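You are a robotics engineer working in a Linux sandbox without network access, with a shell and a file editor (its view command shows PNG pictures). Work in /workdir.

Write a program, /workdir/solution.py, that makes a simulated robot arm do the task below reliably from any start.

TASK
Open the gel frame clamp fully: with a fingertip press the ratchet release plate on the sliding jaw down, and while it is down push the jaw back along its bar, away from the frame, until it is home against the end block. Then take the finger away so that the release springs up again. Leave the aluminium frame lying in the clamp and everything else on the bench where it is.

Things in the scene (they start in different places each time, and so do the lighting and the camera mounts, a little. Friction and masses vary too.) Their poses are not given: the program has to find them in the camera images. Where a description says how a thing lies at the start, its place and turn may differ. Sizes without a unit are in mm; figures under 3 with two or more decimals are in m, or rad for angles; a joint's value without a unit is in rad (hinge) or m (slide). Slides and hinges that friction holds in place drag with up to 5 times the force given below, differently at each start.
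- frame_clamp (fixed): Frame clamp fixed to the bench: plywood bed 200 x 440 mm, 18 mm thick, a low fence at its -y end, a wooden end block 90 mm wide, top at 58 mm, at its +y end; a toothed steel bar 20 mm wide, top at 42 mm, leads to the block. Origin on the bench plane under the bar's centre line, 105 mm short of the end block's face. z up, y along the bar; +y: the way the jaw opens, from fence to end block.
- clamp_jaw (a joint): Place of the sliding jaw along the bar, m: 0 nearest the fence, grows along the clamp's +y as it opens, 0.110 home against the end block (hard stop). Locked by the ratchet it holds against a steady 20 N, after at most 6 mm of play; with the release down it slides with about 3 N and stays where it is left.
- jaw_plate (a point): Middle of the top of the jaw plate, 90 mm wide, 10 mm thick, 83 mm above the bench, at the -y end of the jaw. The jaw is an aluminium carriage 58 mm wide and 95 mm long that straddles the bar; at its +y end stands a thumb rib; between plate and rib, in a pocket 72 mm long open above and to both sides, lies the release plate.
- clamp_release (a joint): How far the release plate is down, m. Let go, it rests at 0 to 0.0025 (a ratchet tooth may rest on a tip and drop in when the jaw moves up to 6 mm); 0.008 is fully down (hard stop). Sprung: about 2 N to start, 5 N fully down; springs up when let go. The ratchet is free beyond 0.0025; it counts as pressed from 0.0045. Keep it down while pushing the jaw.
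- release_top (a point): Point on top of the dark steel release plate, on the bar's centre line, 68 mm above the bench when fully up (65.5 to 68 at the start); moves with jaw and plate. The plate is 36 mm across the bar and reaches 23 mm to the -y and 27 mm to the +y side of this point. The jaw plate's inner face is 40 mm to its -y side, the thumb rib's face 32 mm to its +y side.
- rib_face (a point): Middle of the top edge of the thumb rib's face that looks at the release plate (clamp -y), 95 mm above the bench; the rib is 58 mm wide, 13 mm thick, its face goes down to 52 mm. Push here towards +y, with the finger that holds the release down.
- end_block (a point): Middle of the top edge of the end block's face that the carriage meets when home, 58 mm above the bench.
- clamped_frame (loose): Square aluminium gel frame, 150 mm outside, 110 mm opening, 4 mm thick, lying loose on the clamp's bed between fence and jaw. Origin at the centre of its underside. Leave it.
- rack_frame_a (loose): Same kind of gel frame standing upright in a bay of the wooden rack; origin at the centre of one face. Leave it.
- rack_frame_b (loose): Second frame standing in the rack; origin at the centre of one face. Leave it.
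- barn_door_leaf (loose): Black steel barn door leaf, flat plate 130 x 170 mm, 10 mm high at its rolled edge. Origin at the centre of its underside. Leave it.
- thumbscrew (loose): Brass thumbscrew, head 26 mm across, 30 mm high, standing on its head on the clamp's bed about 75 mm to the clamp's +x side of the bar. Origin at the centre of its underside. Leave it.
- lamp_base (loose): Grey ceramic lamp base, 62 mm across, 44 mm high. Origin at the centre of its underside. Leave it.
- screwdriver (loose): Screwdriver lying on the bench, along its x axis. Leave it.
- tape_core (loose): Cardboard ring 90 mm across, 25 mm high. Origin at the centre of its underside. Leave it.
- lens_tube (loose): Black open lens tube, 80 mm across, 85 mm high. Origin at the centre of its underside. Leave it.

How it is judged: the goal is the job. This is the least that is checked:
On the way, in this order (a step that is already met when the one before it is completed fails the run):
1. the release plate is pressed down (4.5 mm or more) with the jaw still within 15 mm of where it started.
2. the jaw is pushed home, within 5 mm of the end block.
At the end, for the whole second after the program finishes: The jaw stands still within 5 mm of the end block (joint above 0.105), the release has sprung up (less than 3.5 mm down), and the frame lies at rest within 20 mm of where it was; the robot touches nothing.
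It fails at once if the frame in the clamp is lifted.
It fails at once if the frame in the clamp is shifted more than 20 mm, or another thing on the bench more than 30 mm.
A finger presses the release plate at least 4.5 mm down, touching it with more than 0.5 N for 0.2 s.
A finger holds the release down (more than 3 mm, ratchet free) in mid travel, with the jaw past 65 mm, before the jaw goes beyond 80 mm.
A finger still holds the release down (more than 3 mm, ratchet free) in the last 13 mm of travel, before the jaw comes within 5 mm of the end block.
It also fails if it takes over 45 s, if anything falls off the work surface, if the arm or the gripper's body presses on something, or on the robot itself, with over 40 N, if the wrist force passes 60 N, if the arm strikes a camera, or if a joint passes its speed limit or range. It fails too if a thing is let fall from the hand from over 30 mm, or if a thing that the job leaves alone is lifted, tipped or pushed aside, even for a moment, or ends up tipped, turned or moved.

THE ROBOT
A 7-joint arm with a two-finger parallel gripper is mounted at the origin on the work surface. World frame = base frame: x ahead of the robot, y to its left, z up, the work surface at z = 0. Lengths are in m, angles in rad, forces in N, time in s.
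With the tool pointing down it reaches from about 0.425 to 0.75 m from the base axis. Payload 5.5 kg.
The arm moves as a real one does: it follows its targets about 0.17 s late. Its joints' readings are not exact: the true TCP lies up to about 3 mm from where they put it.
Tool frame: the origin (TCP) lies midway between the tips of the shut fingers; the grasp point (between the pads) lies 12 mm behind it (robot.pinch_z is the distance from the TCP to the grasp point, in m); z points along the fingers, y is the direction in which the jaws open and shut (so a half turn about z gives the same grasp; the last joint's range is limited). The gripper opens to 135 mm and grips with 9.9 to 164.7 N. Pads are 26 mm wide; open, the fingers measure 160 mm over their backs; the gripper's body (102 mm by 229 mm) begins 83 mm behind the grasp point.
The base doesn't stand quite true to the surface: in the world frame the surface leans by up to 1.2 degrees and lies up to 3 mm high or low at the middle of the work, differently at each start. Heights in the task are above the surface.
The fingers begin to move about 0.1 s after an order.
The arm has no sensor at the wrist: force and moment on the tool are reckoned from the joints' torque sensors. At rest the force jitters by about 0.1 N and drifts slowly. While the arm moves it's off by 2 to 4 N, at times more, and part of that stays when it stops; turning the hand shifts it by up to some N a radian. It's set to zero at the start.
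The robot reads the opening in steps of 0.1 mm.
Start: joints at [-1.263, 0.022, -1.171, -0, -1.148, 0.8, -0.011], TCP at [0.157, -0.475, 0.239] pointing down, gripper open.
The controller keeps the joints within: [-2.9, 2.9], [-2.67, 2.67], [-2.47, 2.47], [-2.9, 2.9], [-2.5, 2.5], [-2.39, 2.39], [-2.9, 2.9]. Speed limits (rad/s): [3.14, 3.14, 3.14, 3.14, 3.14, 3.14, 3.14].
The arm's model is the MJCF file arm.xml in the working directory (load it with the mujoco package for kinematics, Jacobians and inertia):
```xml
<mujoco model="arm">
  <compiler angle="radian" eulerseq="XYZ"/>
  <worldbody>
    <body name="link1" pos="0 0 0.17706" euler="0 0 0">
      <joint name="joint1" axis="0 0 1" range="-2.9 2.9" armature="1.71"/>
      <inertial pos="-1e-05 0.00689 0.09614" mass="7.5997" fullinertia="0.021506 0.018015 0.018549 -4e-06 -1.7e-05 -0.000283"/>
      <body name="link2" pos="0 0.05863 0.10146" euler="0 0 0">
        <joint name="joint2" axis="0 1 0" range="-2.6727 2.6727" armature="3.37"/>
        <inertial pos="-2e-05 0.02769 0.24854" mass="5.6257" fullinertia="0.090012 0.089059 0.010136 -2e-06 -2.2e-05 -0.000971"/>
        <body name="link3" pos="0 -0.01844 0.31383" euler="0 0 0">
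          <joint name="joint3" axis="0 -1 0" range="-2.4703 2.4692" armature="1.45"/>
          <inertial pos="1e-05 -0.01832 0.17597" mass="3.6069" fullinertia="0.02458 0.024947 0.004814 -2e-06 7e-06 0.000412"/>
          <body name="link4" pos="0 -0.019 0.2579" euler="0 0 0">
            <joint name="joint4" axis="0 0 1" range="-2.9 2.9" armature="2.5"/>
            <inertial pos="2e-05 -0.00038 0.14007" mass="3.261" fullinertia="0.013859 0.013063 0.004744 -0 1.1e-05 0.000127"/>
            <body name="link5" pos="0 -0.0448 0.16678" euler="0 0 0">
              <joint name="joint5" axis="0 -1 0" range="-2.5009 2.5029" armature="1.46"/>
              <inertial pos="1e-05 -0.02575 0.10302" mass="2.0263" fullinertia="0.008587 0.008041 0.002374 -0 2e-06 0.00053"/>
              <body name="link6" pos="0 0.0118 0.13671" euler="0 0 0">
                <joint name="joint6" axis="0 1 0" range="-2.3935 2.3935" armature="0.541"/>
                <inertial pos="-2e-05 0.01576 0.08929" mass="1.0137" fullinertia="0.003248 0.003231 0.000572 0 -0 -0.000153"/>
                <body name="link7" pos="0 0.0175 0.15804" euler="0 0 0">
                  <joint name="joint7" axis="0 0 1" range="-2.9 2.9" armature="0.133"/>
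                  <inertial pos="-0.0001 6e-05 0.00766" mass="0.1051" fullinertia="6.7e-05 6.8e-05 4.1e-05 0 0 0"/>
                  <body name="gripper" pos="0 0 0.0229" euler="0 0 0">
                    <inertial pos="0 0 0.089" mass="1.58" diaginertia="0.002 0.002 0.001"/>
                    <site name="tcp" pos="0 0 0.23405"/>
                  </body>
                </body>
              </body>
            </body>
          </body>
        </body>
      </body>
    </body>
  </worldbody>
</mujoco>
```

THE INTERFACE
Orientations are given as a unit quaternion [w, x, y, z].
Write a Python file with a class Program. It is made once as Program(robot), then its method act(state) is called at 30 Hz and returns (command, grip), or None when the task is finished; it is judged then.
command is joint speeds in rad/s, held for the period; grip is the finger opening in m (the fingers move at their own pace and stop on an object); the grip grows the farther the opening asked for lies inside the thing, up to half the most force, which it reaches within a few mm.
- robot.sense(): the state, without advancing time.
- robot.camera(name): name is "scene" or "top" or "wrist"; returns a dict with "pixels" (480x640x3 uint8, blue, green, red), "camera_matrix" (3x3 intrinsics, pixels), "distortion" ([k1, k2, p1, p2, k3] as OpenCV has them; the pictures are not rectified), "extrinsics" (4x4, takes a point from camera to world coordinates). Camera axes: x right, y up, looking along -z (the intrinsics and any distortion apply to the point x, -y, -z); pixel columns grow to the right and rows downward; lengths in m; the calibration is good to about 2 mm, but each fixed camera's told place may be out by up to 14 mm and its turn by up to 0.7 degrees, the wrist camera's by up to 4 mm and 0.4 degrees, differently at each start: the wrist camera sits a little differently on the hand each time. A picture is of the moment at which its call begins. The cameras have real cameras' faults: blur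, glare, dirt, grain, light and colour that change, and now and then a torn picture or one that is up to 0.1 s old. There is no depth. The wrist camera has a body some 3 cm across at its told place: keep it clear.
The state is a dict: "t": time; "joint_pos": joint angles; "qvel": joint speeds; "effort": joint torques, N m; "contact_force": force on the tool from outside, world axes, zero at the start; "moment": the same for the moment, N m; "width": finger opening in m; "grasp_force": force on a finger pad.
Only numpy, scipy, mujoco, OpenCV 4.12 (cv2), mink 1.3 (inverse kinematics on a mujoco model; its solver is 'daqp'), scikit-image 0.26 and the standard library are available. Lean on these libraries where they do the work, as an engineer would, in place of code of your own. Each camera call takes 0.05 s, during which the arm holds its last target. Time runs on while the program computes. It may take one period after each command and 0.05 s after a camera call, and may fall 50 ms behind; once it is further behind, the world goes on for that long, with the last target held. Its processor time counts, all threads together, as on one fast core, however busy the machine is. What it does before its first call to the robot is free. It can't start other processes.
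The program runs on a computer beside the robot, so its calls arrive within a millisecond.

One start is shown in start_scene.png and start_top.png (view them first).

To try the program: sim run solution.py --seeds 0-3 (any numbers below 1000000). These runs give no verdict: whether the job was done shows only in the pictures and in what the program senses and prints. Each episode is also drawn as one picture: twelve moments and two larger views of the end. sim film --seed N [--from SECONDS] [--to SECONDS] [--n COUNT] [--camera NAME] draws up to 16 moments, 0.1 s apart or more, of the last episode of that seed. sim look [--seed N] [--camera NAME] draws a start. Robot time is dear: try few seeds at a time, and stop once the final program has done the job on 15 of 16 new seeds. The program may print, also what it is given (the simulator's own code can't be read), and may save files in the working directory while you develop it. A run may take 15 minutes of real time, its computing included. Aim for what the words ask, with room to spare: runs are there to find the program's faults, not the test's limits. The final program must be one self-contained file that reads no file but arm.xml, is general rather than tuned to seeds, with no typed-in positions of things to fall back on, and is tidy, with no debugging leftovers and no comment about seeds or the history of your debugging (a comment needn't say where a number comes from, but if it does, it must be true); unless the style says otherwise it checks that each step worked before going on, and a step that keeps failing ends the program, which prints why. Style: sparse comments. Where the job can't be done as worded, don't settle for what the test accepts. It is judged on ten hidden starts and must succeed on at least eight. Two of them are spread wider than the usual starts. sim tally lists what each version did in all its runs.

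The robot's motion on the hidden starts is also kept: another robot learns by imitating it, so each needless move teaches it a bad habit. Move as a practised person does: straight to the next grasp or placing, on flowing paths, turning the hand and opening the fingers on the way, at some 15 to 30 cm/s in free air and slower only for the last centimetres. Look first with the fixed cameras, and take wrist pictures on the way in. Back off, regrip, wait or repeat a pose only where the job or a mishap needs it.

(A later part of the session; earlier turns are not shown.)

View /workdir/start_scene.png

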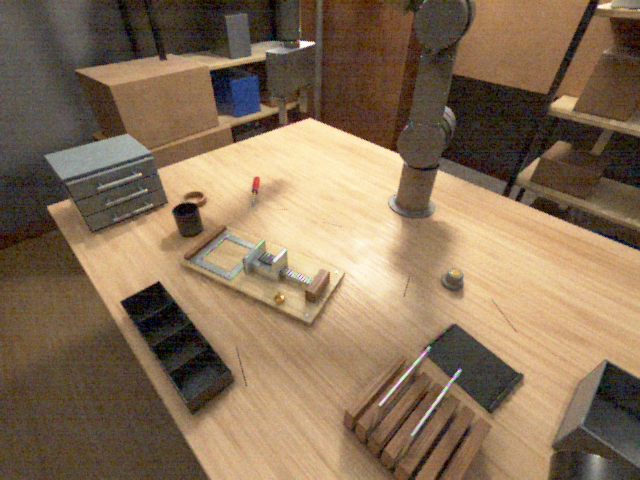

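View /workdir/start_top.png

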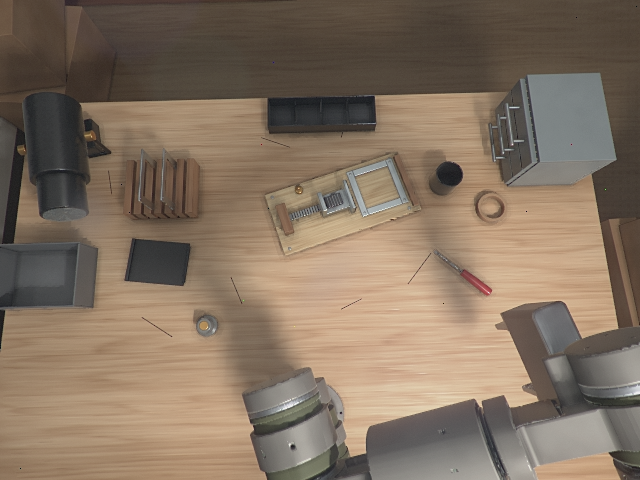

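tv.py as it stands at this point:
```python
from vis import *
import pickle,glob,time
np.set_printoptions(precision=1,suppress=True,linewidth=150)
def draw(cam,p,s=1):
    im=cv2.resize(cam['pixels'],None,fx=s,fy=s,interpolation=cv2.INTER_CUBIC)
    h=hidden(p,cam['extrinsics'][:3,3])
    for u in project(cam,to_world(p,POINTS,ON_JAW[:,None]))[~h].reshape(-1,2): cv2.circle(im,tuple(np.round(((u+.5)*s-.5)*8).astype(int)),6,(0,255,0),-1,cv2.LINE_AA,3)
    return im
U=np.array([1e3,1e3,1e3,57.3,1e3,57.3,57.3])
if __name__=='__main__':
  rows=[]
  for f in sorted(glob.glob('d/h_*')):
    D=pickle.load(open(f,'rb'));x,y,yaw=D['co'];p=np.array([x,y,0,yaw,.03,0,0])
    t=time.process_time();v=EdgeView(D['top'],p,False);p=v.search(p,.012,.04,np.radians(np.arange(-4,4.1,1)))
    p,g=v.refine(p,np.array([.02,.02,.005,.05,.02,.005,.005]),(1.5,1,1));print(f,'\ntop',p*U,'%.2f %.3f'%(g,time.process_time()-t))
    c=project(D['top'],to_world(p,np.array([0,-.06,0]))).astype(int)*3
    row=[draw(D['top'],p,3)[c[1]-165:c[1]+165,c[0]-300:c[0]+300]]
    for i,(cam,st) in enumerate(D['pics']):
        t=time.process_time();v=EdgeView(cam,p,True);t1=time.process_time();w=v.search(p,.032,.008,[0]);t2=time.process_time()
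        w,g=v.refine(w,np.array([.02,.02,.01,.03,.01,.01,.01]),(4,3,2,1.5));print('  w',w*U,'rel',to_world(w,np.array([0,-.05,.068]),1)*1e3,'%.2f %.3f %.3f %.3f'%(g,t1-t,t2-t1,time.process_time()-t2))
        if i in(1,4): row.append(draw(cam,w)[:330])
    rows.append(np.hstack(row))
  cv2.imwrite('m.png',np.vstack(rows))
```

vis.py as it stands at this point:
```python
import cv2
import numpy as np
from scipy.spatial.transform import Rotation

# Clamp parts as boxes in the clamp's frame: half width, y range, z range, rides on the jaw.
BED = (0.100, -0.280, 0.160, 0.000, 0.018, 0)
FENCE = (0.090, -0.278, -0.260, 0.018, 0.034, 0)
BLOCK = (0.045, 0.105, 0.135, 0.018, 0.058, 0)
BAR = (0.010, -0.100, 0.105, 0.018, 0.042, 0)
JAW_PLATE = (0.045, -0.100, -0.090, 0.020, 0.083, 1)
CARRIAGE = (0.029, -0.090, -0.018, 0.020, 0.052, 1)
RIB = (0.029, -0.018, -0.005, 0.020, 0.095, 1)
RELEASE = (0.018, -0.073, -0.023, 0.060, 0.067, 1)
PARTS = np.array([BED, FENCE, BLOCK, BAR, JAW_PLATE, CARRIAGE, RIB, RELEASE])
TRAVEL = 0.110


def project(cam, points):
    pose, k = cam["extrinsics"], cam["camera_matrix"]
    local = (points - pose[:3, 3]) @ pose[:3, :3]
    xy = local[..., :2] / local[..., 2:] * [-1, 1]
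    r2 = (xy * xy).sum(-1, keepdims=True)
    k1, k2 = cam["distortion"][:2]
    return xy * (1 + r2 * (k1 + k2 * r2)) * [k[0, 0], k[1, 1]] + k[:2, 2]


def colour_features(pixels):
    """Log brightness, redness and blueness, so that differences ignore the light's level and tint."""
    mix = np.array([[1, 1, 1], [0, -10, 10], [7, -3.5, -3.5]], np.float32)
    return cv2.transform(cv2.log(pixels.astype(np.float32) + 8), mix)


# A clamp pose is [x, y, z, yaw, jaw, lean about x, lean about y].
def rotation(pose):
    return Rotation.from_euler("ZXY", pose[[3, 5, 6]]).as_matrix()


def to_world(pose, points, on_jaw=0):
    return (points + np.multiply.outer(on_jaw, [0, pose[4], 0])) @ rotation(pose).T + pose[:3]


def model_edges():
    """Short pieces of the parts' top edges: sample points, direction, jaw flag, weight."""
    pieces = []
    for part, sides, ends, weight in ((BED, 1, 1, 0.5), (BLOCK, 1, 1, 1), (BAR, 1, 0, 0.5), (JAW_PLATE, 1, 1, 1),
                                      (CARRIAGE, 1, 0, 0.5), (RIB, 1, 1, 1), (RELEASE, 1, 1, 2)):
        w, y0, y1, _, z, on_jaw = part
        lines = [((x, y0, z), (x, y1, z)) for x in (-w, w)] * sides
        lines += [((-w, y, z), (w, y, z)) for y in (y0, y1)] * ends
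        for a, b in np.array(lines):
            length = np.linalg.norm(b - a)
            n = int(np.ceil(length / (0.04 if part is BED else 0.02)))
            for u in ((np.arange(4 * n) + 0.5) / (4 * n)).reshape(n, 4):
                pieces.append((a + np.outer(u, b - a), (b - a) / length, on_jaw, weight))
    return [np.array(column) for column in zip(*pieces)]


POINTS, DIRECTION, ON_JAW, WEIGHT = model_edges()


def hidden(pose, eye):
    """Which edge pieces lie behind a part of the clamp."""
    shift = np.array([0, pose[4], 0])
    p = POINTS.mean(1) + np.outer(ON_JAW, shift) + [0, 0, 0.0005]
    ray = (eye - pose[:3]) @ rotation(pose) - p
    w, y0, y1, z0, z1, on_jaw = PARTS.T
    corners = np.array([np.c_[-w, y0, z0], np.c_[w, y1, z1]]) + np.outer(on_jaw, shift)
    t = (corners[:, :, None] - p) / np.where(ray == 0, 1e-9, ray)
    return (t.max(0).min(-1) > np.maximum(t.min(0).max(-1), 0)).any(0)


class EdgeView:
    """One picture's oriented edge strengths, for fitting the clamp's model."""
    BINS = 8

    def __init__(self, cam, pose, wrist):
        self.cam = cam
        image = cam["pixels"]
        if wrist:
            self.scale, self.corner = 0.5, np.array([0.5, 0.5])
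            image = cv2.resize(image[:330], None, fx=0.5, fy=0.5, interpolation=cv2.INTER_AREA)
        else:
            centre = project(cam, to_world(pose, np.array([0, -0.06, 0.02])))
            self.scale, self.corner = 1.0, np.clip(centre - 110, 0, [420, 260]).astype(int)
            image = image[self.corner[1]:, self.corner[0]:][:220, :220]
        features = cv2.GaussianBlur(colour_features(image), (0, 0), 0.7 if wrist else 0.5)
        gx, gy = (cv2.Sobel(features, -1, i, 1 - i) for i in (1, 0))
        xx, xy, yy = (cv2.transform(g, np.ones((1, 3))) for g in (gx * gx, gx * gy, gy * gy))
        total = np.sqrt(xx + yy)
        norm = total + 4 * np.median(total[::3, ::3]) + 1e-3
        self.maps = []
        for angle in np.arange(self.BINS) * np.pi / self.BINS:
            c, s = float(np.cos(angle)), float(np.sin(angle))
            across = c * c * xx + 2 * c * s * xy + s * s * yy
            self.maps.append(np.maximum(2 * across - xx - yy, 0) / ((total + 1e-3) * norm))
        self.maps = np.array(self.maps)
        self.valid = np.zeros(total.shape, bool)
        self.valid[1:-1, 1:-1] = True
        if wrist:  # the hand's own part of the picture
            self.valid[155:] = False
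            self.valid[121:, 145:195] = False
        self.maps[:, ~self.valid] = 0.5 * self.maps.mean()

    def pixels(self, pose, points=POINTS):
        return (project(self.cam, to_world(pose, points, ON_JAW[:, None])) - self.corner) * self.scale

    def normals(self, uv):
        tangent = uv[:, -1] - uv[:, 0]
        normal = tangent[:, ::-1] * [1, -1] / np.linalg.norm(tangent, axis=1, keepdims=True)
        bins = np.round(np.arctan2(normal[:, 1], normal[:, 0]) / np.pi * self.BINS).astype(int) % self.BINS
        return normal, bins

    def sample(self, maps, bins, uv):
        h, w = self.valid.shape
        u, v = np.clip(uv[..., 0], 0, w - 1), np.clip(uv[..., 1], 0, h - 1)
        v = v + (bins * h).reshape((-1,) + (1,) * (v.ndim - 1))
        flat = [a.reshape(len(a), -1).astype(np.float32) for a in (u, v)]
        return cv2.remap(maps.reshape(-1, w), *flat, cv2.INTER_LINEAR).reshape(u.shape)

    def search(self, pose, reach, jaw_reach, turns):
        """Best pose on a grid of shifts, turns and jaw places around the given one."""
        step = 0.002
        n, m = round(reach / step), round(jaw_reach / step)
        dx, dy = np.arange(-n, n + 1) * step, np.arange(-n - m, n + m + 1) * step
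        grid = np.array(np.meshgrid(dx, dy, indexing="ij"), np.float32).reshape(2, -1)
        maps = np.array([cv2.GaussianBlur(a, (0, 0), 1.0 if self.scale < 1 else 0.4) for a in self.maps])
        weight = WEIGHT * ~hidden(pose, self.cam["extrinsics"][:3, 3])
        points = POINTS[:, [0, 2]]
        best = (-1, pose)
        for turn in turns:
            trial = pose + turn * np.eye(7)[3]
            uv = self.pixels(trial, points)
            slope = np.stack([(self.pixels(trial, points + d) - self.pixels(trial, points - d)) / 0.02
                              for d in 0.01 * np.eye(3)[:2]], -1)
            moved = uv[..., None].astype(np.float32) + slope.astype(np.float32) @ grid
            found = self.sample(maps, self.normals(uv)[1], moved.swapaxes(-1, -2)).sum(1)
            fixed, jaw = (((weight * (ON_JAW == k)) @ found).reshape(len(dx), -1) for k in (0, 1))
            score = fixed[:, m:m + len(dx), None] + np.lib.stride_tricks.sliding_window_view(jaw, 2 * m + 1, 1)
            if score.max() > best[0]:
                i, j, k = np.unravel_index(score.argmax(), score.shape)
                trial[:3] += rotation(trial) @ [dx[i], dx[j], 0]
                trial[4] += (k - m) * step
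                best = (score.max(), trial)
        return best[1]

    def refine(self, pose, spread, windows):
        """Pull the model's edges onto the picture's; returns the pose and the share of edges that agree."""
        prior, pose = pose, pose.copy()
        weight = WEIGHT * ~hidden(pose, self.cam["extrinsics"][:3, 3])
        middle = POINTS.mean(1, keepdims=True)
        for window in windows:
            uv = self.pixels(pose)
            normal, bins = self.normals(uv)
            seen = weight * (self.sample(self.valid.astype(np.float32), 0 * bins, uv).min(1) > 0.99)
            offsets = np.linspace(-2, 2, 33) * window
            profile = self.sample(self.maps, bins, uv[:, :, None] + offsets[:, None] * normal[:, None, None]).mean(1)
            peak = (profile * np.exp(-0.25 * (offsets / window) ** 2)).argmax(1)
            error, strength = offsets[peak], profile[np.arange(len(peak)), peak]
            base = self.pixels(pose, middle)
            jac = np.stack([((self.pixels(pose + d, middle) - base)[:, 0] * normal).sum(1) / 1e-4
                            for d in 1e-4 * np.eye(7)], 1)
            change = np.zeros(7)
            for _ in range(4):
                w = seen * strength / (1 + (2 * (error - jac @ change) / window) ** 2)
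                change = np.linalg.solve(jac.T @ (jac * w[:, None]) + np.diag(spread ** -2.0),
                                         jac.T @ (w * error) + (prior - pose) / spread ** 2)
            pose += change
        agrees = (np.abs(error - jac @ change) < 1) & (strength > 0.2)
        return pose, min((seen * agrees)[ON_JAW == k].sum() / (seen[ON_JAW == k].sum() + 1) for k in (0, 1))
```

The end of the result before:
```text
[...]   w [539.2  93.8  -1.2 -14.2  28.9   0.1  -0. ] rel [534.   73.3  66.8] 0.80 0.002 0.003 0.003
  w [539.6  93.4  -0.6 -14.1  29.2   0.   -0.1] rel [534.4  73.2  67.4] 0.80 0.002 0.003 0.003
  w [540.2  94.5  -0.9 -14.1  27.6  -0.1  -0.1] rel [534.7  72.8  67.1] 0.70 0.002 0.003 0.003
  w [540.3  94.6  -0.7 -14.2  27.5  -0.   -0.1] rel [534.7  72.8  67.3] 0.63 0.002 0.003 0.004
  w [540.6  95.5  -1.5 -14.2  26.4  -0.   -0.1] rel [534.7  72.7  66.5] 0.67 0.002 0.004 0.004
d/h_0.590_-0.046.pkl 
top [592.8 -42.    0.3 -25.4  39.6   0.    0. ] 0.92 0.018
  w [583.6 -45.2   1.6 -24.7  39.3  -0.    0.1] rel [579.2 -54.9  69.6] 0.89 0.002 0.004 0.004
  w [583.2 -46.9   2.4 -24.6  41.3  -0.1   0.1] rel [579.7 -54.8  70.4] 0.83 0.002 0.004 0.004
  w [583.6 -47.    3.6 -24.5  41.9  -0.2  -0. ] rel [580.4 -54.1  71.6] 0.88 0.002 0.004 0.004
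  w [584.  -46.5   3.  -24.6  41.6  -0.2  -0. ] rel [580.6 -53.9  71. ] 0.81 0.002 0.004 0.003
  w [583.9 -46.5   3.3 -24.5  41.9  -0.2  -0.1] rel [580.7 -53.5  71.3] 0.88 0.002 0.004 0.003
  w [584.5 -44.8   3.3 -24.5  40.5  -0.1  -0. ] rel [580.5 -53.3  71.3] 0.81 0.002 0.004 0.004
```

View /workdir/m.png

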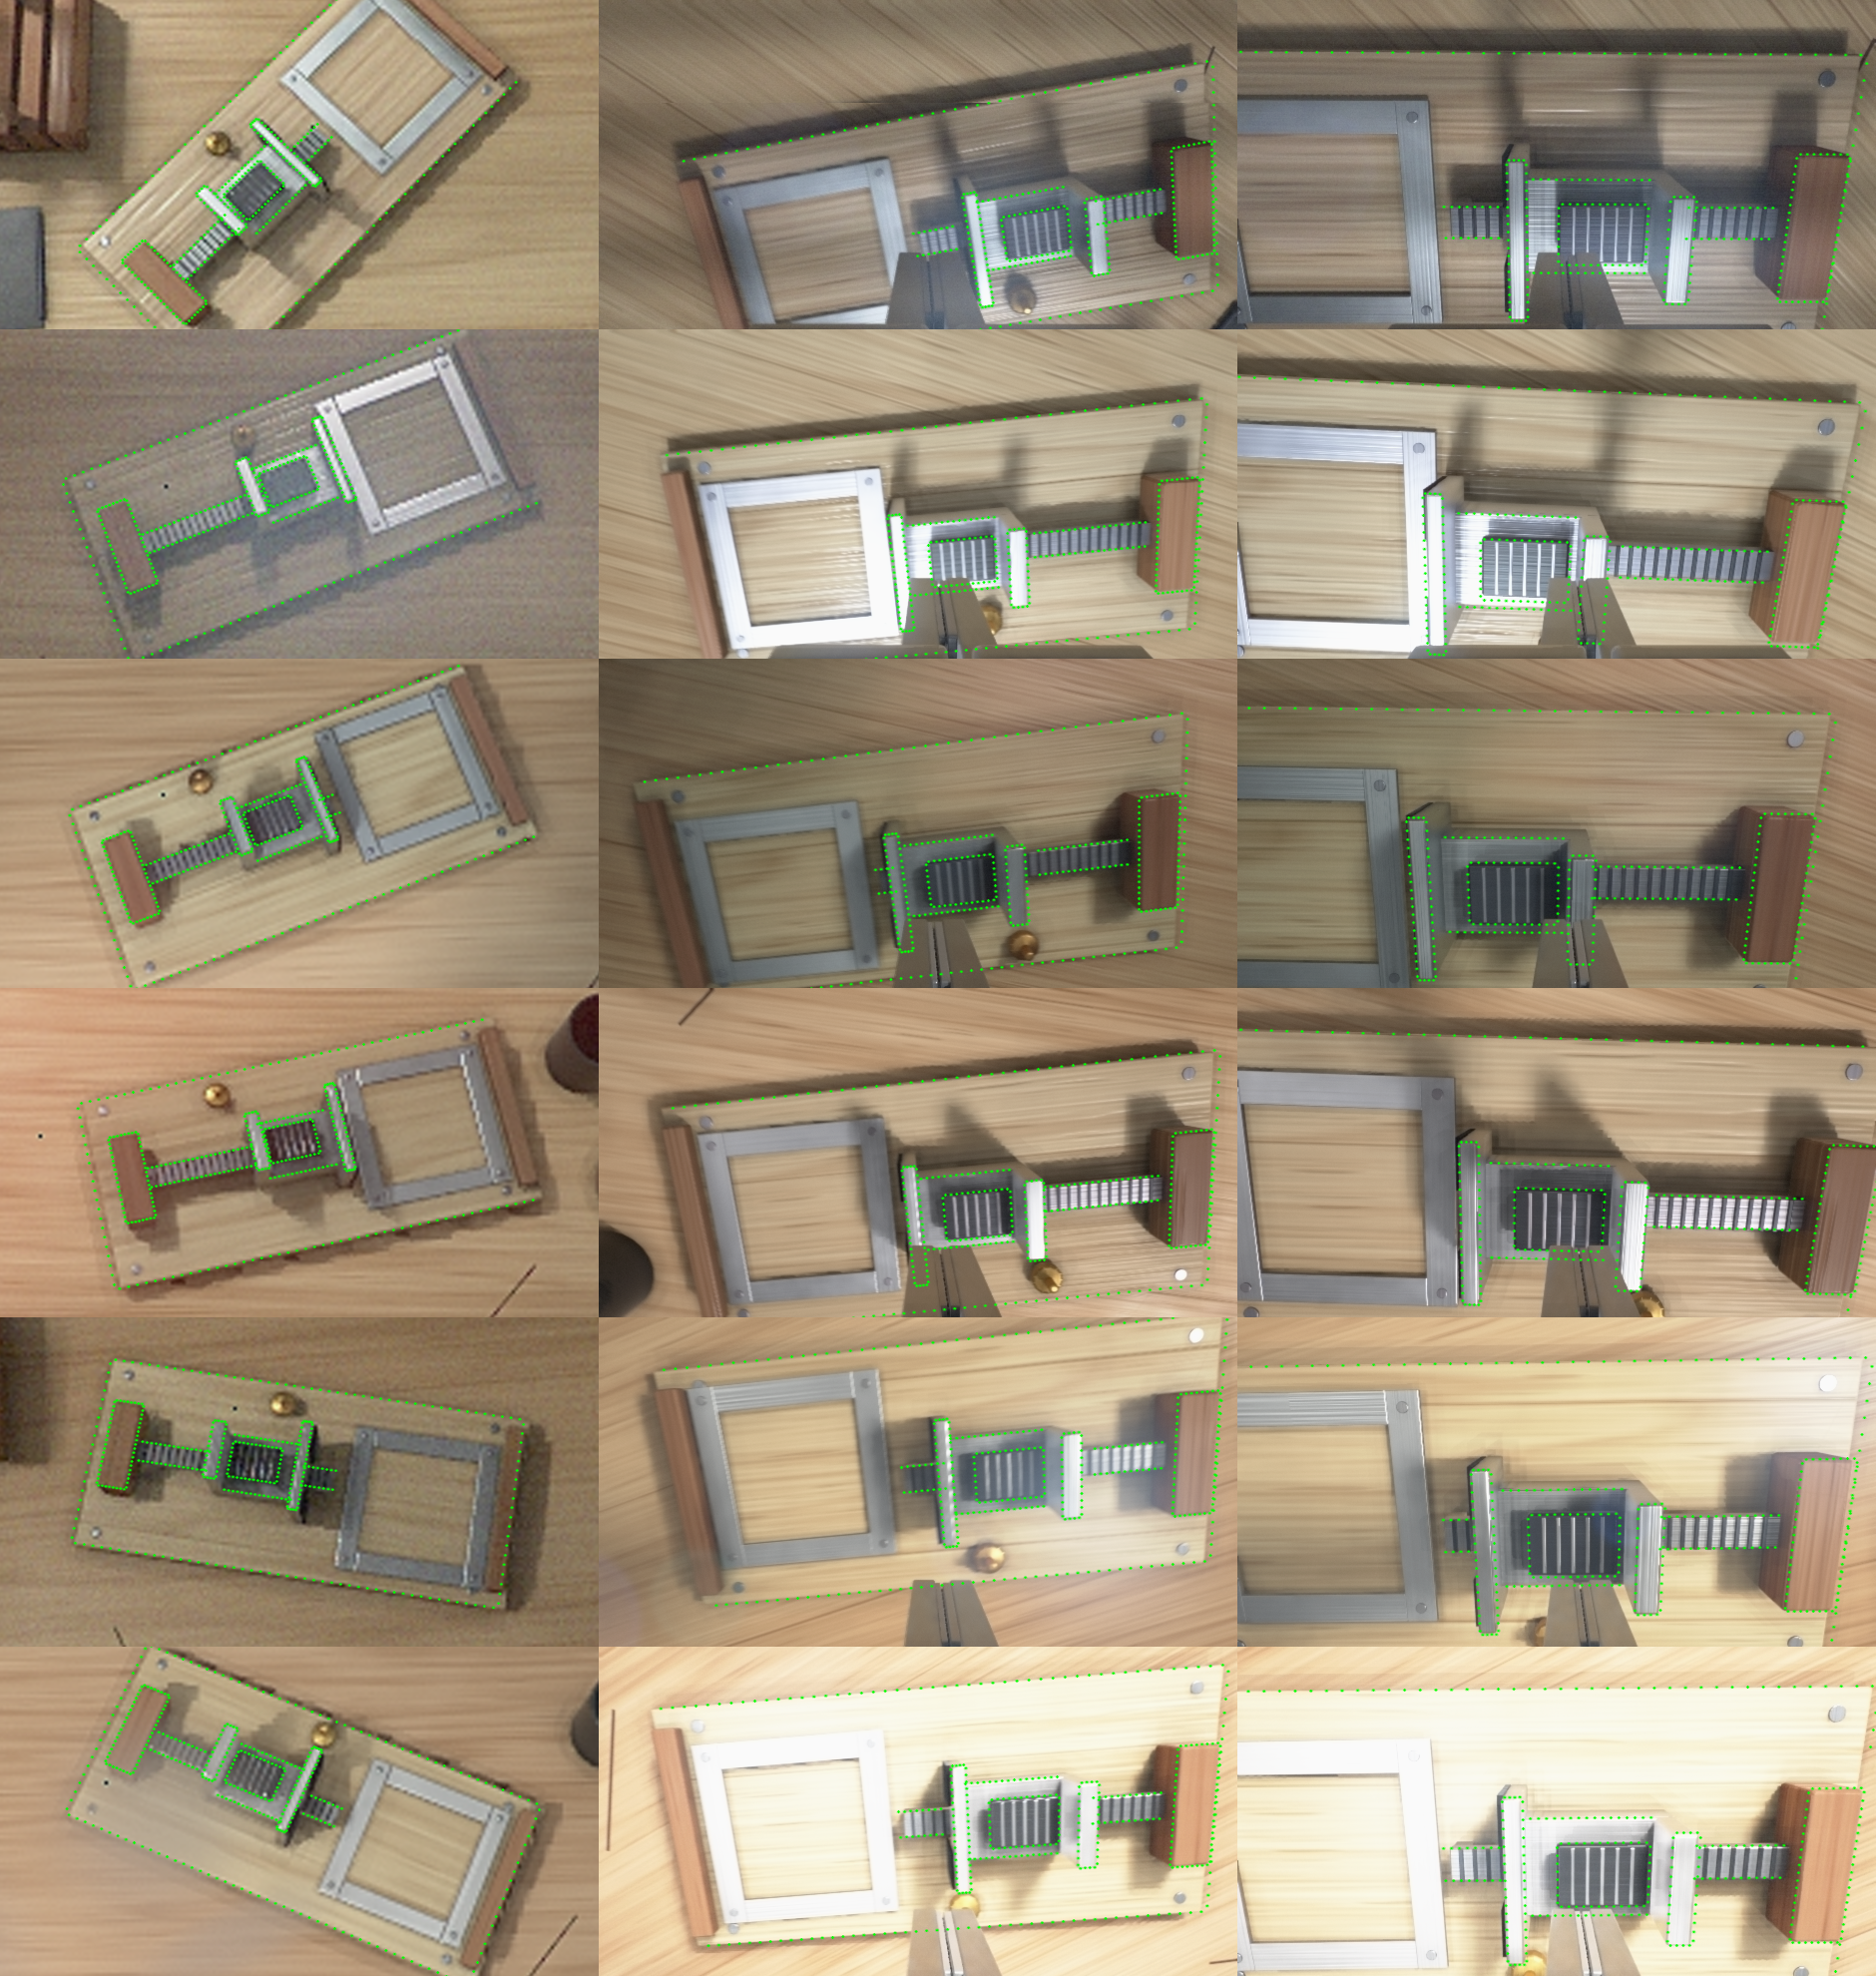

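```bash
cd /workdir; sed -i 's/^BED = .*/BED = (0.100, -0.285, 0.155, 0.000, 0.018, 0)/; s/^BLOCK = .*/BLOCK = (0.045, 0.105, 0.133, 0.018, 0.058, 0)/; s/^BAR = .*/BAR = (0.010, -0.095, 0.105, 0.018, 0.042, 0)/' vis.py
cat > meas.py <<'E'
from tv import *
import matplotlib
E
cat > meas.py <<'E'
from tv import *
ys=np.arange(-.3,.18,.0005);acc={}
ims=[]
for f in sorted(glob.glob('d/h_*')):
    D=pickle.load(open(f,'rb'));x,y,yaw=D['co'];p=np.array([x,y,0,yaw,.03,0,0])
    v=EdgeView(D['top'],p,False);p=v.search(p,.012,.04,np.radians(np.arange(-4,4.1,1)))
    p,g=v.refine(p,np.array([.02,.02,.005,.05,.02,.005,.005]),(1.5,1,1))
    for i,(cam,st) in enumerate(D['pics']):
        v=EdgeView(cam,p,True);w=v.search(p,.044,.008,[0]);w,g=v.refine(w,np.array([.02,.02,.01,.03,.01,.01,.01]),(4,3,2,1.5))
        if i>0: print('%.1f/%.1f'%(w[4]*1e3,w[2]*1e3),end=' ')
        for name,z,xs,j in(('bed',.018,np.linspace(-.095,-.06,20),0),('block',.058,np.linspace(-.04,.04,20),0),('fence',.034,np.linspace(-.04,.04,20),0),('rel',.067,np.linspace(-.015,.015,20),1),('rib',.095,np.linspace(-.025,.0,20),1),('pl',.083,np.linspace(-.04,0,20),1)):
            X,Y=np.meshgrid(xs,ys);uv=project(cam,to_world(w,np.dstack([X,Y,X*0+z]),j)).astype('f4')
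            a=cv2.remap(colour_features(cam['pixels']),uv,None,1,borderMode=1).mean(1)
            acc[name]=acc.get(name,0)+np.linalg.norm(np.gradient(a,axis=0),axis=1)
        if i==3: ims.append(draw(cam,w,2)[200:640,350:])
    print(' top %.1f'%(p[4]*1e3))
from scipy.signal import find_peaks
for n,a in acc.items():
    k=find_peaks(a,prominence=a.max()*.12)[0];print(n,[(round(ys[i]*1e3,1),round(float(a[i]),1)) for i in k].__repr__().replace('np.float64',''))
cv2.imwrite('m.png',np.vstack([np.hstack(ims[i:i+2]) for i in(0,2,4)]))
E
python meas.py
```

View /workdir/m.png

```text
43.6/-5.7 43.8/-4.1 43.6/-5.0 43.9/-4.3 44.9/-1.6  top 43.0
0.8/-4.9 2.6/-2.0 1.0/-4.8 5.3/0.2 3.8/-2.2  top -0.4
14.9/-2.9 14.2/-1.8 14.2/-5.4 13.9/-1.8 14.6/-0.9  top 15.3
4.7/-1.8 4.7/-0.3 3.3/-2.6 3.1/-2.8 3.1/-2.5  top 4.4
27.7/-0.9 28.4/-0.5 27.6/-0.5 27.1/-1.0 26.4/-1.7  top 26.7
40.1/2.7 40.8/3.8 40.5/3.3 40.9/3.8 40.4/3.2  top 38.1
bed [((-263.5), 3.8), ((-109.5), 2.6), ((131.5), 2.0), ((140.5), 1.6), ((154.0), 5.4)]
block [((-242.5), 3.2), ((-221.5), 3.7), ((-122.0), 3.7), ((-102.5), 7.1), ((-92.0), 5.1), ((-84.5), 3.1), ((-79.0), 3.1), ((-69.0), 3.3), ((-62.5), 5.5), ((-60.5), 5.8), ((-52.0), 5.0), ((-43.5), 3.6), ((-35.5), 3.7), ((-28.5), 3.7), ((-19.0), 4.0), ((-16.5), 3.6), ((-4.0), 3.9), ((8.5), 3.6), ((21.0), 4.7), ((29.0), 2.7), ((36.0), 2.6), ((50.0), 2.7), ((72.0), 2.7), ((80.5), 3.2), ((88.5), 4.6), ((97.5), 3.7), ((104.5), 8.3), ((114.5), 2.2), ((133.0), 9.1)]
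fence [((-280.0), 1.3), ((-255.5), 4.9), ((-233.0), 4.6), ((-128.0), 5.2), ((-105.5), 7.5), ((-99.0), 4.5), ((-82.5), 3.1), ((-72.5), 3.8), ((-63.5), 5.4), ((-59.0), 3.9), ((-54.5), 3.6), ((-52.0), 3.7), ((-47.5), 3.8), ((-36.0), 3.5), ((-28.0), 3.8), ((-19.0), 4.1), ((-12.5), 4.3), ((-3.0), 5.1), ((3.5), 2.8), ((12.0), 3.5), ((25.5), 4.4), ((34.5), 2.6), ((41.5), 2.8), ((50.0), 2.5), ((57.0), 3.5), ((65.0), 3.1), ((73.5), 3.3), ((81.5), 3.6), ((90.0), 4.1), ((98.5), 5.9), ((108.0), 4.1), ((117.0), 6.6), ((146.5), 5.5)]
rel [((-240.0), 2.6), ((-126.0), 5.0), ((-102.5), 10.8), ((-94.0), 5.2), ((-73.0), 11.2), ((-65.0), 15.8), ((-63.0), 15.6), ((-57.0), 16.5), ((-55.0), 17.0), ((-49.0), 16.4), ((-47.0), 17.3), ((-41.0), 15.5), ((-39.0), 15.9), ((-33.0), 13.8), ((-31.0), 16.8), ((-23.5), 10.0), ((-9.5), 5.3), ((5.0), 6.2), ((13.0), 5.8), ((20.5), 5.8), ((27.0), 5.8), ((34.5), 5.9), ((41.5), 6.5), ((49.0), 6.1), ((56.5), 6.5), ((71.0), 5.5), ((79.0), 5.1), ((87.0), 5.0), ((114.0), 2.8)]
rib [((-232.5), 2.5), ((-114.5), 5.4), ((-99.5), 10.7), ((-91.0), 7.1), ((-79.5), 4.0), ((-73.5), 5.3), ((-65.0), 9.3), ((-62.0), 8.7), ((-59.5), 9.7), ((-57.5), 9.7), ((-55.0), 9.3), ((-52.0), 10.1), ((-50.5), 10.1), ((-47.5), 8.8), ((-45.0), 9.4), ((-43.5), 8.8), ((-40.0), 8.7), ((-36.0), 10.6), ((-30.5), 7.0), ((-24.0), 6.5), ((-16.5), 13.6), ((-6.0), 11.1), ((-1.0), 7.3), ((3.5), 6.5), ((5.5), 7.1), ((9.5), 6.2), ((12.0), 7.2), ((19.0), 7.1), ((22.5), 6.4), ((25.5), 6.6), ((29.0), 6.1), ((37.5), 7.1), ((44.5), 7.0), ((53.5), 5.2), ((60.0), 5.9), ((67.0), 6.0), ((82.0), 4.0)]
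pl [((-229.5), 2.6), ((-100.5), 15.2), ((-91.0), 9.0), ((-70.0), 4.0), ((-64.5), 6.9), ((-56.5), 6.6), ((-49.0), 7.4), ((-41.5), 7.1), ((-34.0), 7.1), ((-25.0), 6.7), ((-14.5), 5.4), ((-3.0), 5.9), ((1.5), 5.2), ((8.5), 4.8), ((16.0), 5.0), ((52.0), 5.4), ((66.0), 4.8), ((76.0), 4.8)]
```

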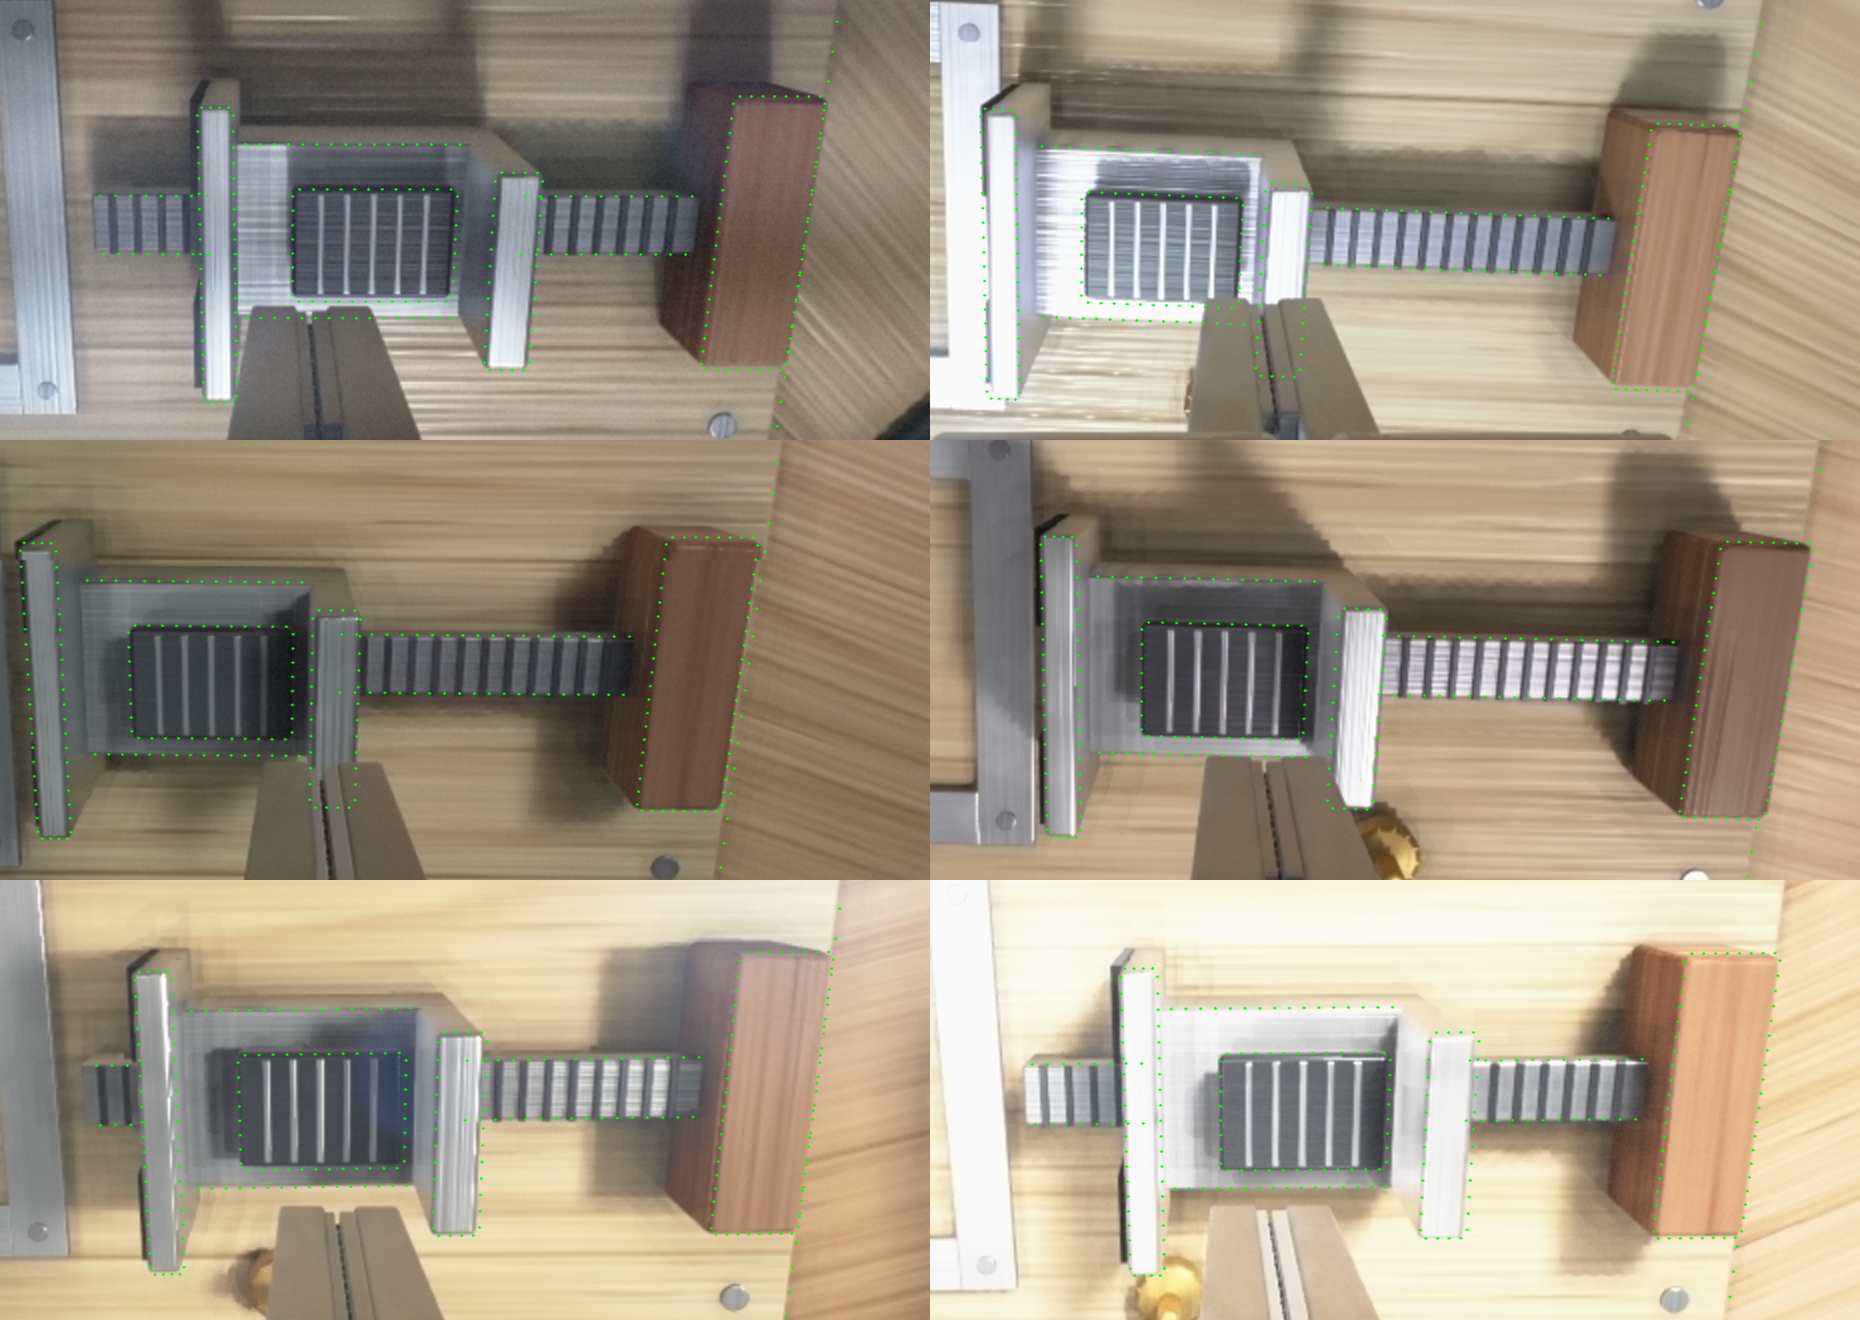

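```bash
cd /workdir; python - <<'E'
s=open('vis.py').read()
s=s.replace('''import cv2
import numpy as np
''','''"""Opens the gel frame clamp: press the ratchet release, slide the jaw home, lift off."""
import cv2
import mink
import mujoco
import numpy as np
''')
s=s.replace("FENCE = (0.090, -0.278, -0.260, 0.018, 0.034, 0)","FENCE = (0.090, -0.280, -0.260, 0.018, 0.034, 0)")
s=s.replace("TRAVEL = 0.110\n","TRAVEL = 0.110\nRELEASE_TOP = np.array([0, -0.050, 0.068])\n")
s+='''

def rough_pose(cam):
    """Match a painted plan of the clamp against the top picture, flattened onto the bench."""
    cell, half, middle = 0.005, 52, np.array([0, -0.06])
    wood, ply, alloy, steel = (-1, 1.5, 0), (0, -0.5, 0), (-0.3, -1.2, 2), (-1, -1.2, 2)
    plan = ((BED, ply), ((0.075, -0.257, -0.107, 0, 0.022, 0), alloy), ((0.055, -0.237, -0.127, 0, 0.022, 0), ply),
            (FENCE, wood), (BAR, steel), ((0.029, -0.075, 0.020, 0, 0.065, 1), steel), (BLOCK, wood))
    xs, ys = np.arange(0.1, 1.05, cell), np.arange(-0.6, 0.6, cell)
    bench = np.stack(np.meshgrid(xs, ys, [BED[4]], indexing="ij"), -1)[:, :, 0]
    flat = cv2.remap(cv2.GaussianBlur(cam["pixels"], (0, 0), 0.7), project(cam, bench).astype(np.float32), None,
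                     cv2.INTER_LINEAR, borderMode=cv2.BORDER_REPLICATE)
    features = colour_features(flat)
    features = np.clip(features - cv2.GaussianBlur(features, (0, 0), 5), -1.5, 1.5)
    eye = cam["extrinsics"][:3, 3]
    parallax = ([xs.mean(), ys.mean()] - eye[:2]) / eye[2]
    found = []
    for yaw in np.radians(np.arange(-180, 180, 5)):
        turn = Rotation.from_euler("z", yaw).as_matrix()[:2, :2]
        template = np.zeros((2 * half + 1, 2 * half + 1, 3), np.float32)
        for (w, y0, y1, _, z, _), colour in plan:
            outline = ([[-w, y0], [w, y0], [w, y1], [-w, y1]] - middle) @ turn.T + parallax * (z - BED[4])
            cv2.fillConvexPoly(template, np.int32((outline[:, ::-1] / cell + half) * 16), colour, shift=4)
        template = cv2.GaussianBlur(template, (0, 0), 0.8) - cv2.GaussianBlur(template, (0, 0), 5)
        _, score, _, (j, i) = cv2.minMaxLoc(cv2.matchTemplate(features, template, cv2.TM_CCORR_NORMED))
        found.append((score, *([xs[i + half], ys[j + half]] - turn @ middle), yaw))
    score, x, y, yaw = max(found)
    return np.array([x, y, 0, yaw, 0.035, 0, 0]), score


def fit_top(cam):
    pose, match = rough_pose(cam)
    view = EdgeView(cam, pose, wrist=False)
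    pose = view.search(pose, 0.012, 0.044, np.radians(np.arange(-5, 6)))
    pose, agreement = view.refine(pose, np.array([0.02, 0.02, 0.005, 0.05, 0.02, 0.005, 0.005]), (1.5, 1, 1))
    return pose, match, agreement


def fit_wrist(cam, guess, reach=0.046, jaw_reach=0.012):
    view = EdgeView(cam, guess, wrist=True)
    pose = view.search(guess, reach, jaw_reach, [0])
    return view.refine(pose, np.array([0.02, 0.02, 0.01, 0.03, 0.01, 0.01, 0.01]), (4, 3, 2, 1.5))
'''
open('vis.py','w').write(s)
E
cat > ctl.py <<'E'


DT = 1 / 30
UP = np.array([0.0, 0.0, 1.0])


class Program:
    def __init__(self, robot):
        self.robot = robot
        self.model = mujoco.MjModel.from_xml_path("arm.xml")
        self.data = mujoco.MjData(self.model)
        self.target = mink.Configuration(self.model)
        self.hand = mink.FrameTask("tcp", "site", 1.0, 0.5)
        self.posture = mink.PostureTask(self.model, 0.005)
        self.steps = self.run()
        self.phase = ''

    def act(self, state):
        self.state = state
        self.data.qpos[:] = state["joint_pos"]
        mujoco.mj_kinematics(self.model, self.data)
        self.tcp = self.data.site_xpos[0].copy()
        self.force = np.asarray(state["contact_force"])
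        return next(self.steps, None)

    def move(self, point):
        self.aim = point
        down = mink.SO3.from_z_radians(self.yaw) @ mink.SO3.from_y_radians(np.pi)
        self.hand.set_target(mink.SE3.from_rotation_and_translation(down, point))
        before = self.target.q
        for _ in range(2):
            self.target.integrate_inplace(mink.solve_ik(self.target, [self.hand, self.posture], DT, "daqp", 1e-4), DT)
        return (self.target.q - before) / DT, 0.0

    def run(self):
        from scipy.interpolate import BPoly
        self.target.update(self.state["joint_pos"]); self.posture.set_target(self.state["joint_pos"])
        self.clamp, m, a = fit_top(self.robot.camera("top")); print('top', self.clamp, m, a)
        axes = self.data.site_xmat[0].reshape(3, 3); yaw0 = np.arctan2(-axes[0, 1], axes[1, 1])
        land = lambda: to_world(self.clamp, RELEASE_TOP + [0, .005, .008], 1)
        goal = land(); p0 = self.tcp
        mid = (p0 + goal) / 2; mid[:2] *= 0.55 / np.hypot(*mid[:2]); mid[2] = p0[2]
        curve = BPoly(np.array([p0, mid, goal + .22 * UP, goal + .10 * UP, goal])[:, None], [0, 1])(np.linspace(0, 1, 300))
        arc = np.r_[0, np.linalg.norm(np.diff(curve, axis=0), axis=1).cumsum()]
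        s = v = 0; off = np.zeros(3); off2 = np.zeros(3); shots = [.17, .13, .10, .07]; fits = []; yaw1 = self.clamp[3]
        self.phase = 'approach'
        while s < arc[-1]:
            if shots and np.linalg.norm(self.tcp - land()) < shots[0]:
                shots.pop(0); p, a = fit_wrist(self.robot.camera('wrist'), self.clamp); print(p, a, self.tcp)
                fits.append(p); self.clamp = np.median(fits, 0)
            v = min(v + .8 * DT, .29, np.sqrt(.012 ** 2 + 2 * .17 * (arc[-1] - s))); s += v * DT
            off += .3 * (land() - goal - off); off2 += .3 * (off - off2)
            u = min(s / (arc[-1] - .1), 1); self.yaw = yaw0 + (yaw1 - yaw0) * u * u * (3 - 2 * u)
            yield self.move(np.array([np.interp(s, arc, c) for c in curve.T]) + off2)
        self.phase = 'press'
        f0 = self.force.copy()
        while self.force[2] < 10 and self.aim[2] > land()[2] - .03:
            yield self.move(self.aim - .012 * DT * UP)
        self.phase = 'hold'
        for _ in range(20): yield self.move(self.aim)
        self.phase = 'push'
        along = rotation(self.clamp)[:, 1]; end = (to_world(self.clamp, RELEASE_TOP + [0, TRAVEL + .032 - .013, 0])) @ along
        self.end = end
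        v = 0
        while -self.force @ along < 25 and self.aim @ along < end + .015:
            v = min(v + .3 * DT, np.clip((end - .008 - self.aim @ along) * 3, .012, .05))
            yield self.move(self.aim + DT * (v * along + UP * np.clip((self.force[2] - 11) * .0004, -.005, .01)))
        self.phase = 'hold2'
        for _ in range(15): yield self.move(self.aim)
        self.phase = 'lift'
        for i in range(40):
            yield self.move(self.aim + DT * (UP * min(i * .01, .1, (40 - i) * .01) - along * .02 * (i < 8)))
        for _ in range(8): yield self.move(self.aim)
        g = self.clamp.copy(); g[4] = TRAVEL
        print('final', fit_wrist(self.robot.camera('wrist'), g, .006, .04))
E
cat > wrap.py <<'E'


import pickle
np.set_printoptions(precision=4, suppress=True, linewidth=160)
_P = Program
class _R:
    def __init__(s, r): s.r = r; s.pics = []; s.owner = None
    def camera(s, n):
        c = s.r.camera(n); s.pics.append((n, c, s.owner.state['t'], s.owner.tcp, getattr(s.owner, 'clamp', None))); return c
    def __getattr__(s, k): return getattr(s.r, k)
class Program(_P):
    def __init__(s, r):
        super().__init__(_R(r)); s.robot.owner = s; s.log = []
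    def act(s, st):
        o = super().act(st)
        g = s.steps; names = []
        while g is not None and hasattr(g, 'gi_code'): names.append(g.gi_code.co_name); g = g.gi_yieldfrom
        s.log.append(dict(st, tcp=s.tcp, aim=s.aim.copy(), phase=getattr(s, 'phase', None) or names[min(1, len(names) - 1)], cmd=o))
        if o is None:
            import glob
            f = 'd/r_%03d.pkl' % len(glob.glob('d/r_*')); f = f[:-4] + '_%d.pkl' % (s.clamp[0] * 1e4)
            pickle.dump(dict(log=s.log, pics=s.robot.pics, clamp=s.clamp), open(f, 'wb')); print(f)
        return o
E
cat vis.py ctl.py wrap.py > dev.py; sim run dev.py --seeds 0-1
cat > show.py <<'E'
import sys,pickle,numpy as np
from vis import *
np.set_printoptions(precision=1,suppress=True,linewidth=160,formatter={'float':lambda x:'%7.1f'%x})
D=pickle.load(open(sys.argv[1],'rb'));p=D['clamp'];R=rotation(p);L=D['log'];k=int(sys.argv[2]);t0=float(sys.argv[3]) if len(sys.argv)>3 else 0
for i in range(1,len(L),k):
    l=L[i]
    if l['t']>=t0: print('%.2f %-8s'%(l['t'],l['phase']),(l['tcp']-p[:3])@R*1e3,(l['aim']-l['tcp'])@R*1e3,l['contact_force']@R,'v %.0f'%(np.linalg.norm(l['tcp']-L[i-1]['tcp'])/(l['t']-L[i-1]['t'])*1e3),'w %.1f'%(l['width']*1e3))
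E
```

```text
seed 0: ran (12.69 s, 0.36 s of it while the program computed)
  peaks (forces smoothed over 0.04 s; joint_speed as a share of its limit): {'wrist_N': 47.6, 'joint_speed': 0.19}
  printed:
    top [ 0.5936 -0.0406 -0.     -0.443   0.0382  0.0001  0.0001] 0.5984154939651489 0.9027777777777778
    [ 0.5837 -0.0459  0.0032 -0.4279  0.0403 -0.0012  0.0007] 0.825 [ 0.5481 -0.1097  0.2218]
    [ 0.5844 -0.0457  0.0033 -0.4264  0.0404 -0.0031  0.0004] 0.9240506329113924 [ 0.569  -0.0806  0.2033]
    [ 0.5843 -0.0455  0.0034 -0.4281  0.0402 -0.004  -0.002 ] 0.8108108108108109 [ 0.5773 -0.0642  0.177 ]
    [ 0.5848 -0.045   0.003  -0.4272  0.0399 -0.0053 -0.0013] 0.7333333333333333 [ 0.5809 -0.0547  0.1457]
    final (array([ 0.5854, -0.0455,  0.0042, -0.4268,  0.1089, -0.0049, -0.001 ]), np.float64(0.7377049180327869))
    d/r_000_5843.pkl
seed 1: ran (13.83 s, 0.37 s of it while the program computed)
  peaks (forces smoothed over 0.04 s; joint_speed as a share of its limit): {'wrist_N': 50.53, 'joint_speed': 0.2}
  printed:
    top [ 0.5344  0.0463 -0.001   0.3321  0.0153  0.0003  0.0003] 0.6536162495613098 0.9166666666666666
    [ 0.5474  0.0228 -0.0034  0.3379  0.0154 -0.0014  0.0013] 0.7777777777777778 [ 0.5124 -0.0552  0.222 ]
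    [ 0.5477  0.0236 -0.0041  0.3363  0.013  -0.0033  0.0023] 0.6521739130434783 [ 0.5346 -0.0222  0.1979]
    [ 0.5476  0.0237 -0.0039  0.3365  0.0027 -0.0038  0.0027] 0.864406779661017 [ 0.5484 -0.0136  0.1672]
    [ 0.5476  0.024  -0.004   0.338   0.0028 -0.004   0.0031] 0.864406779661017 [ 0.555  -0.0094  0.1397]
    final (array([ 0.549 ,  0.0222, -0.0008,  0.3384,  0.1089, -0.0039,  0.0039]), np.float64(0.7575757575757576))
    d/r_001_5475.pkl
seed 0 drawn, picture: /workdir/pics/film_10_0.png
seed 1 drawn, picture: /workdir/pics/film_10_1.png
2 run
```

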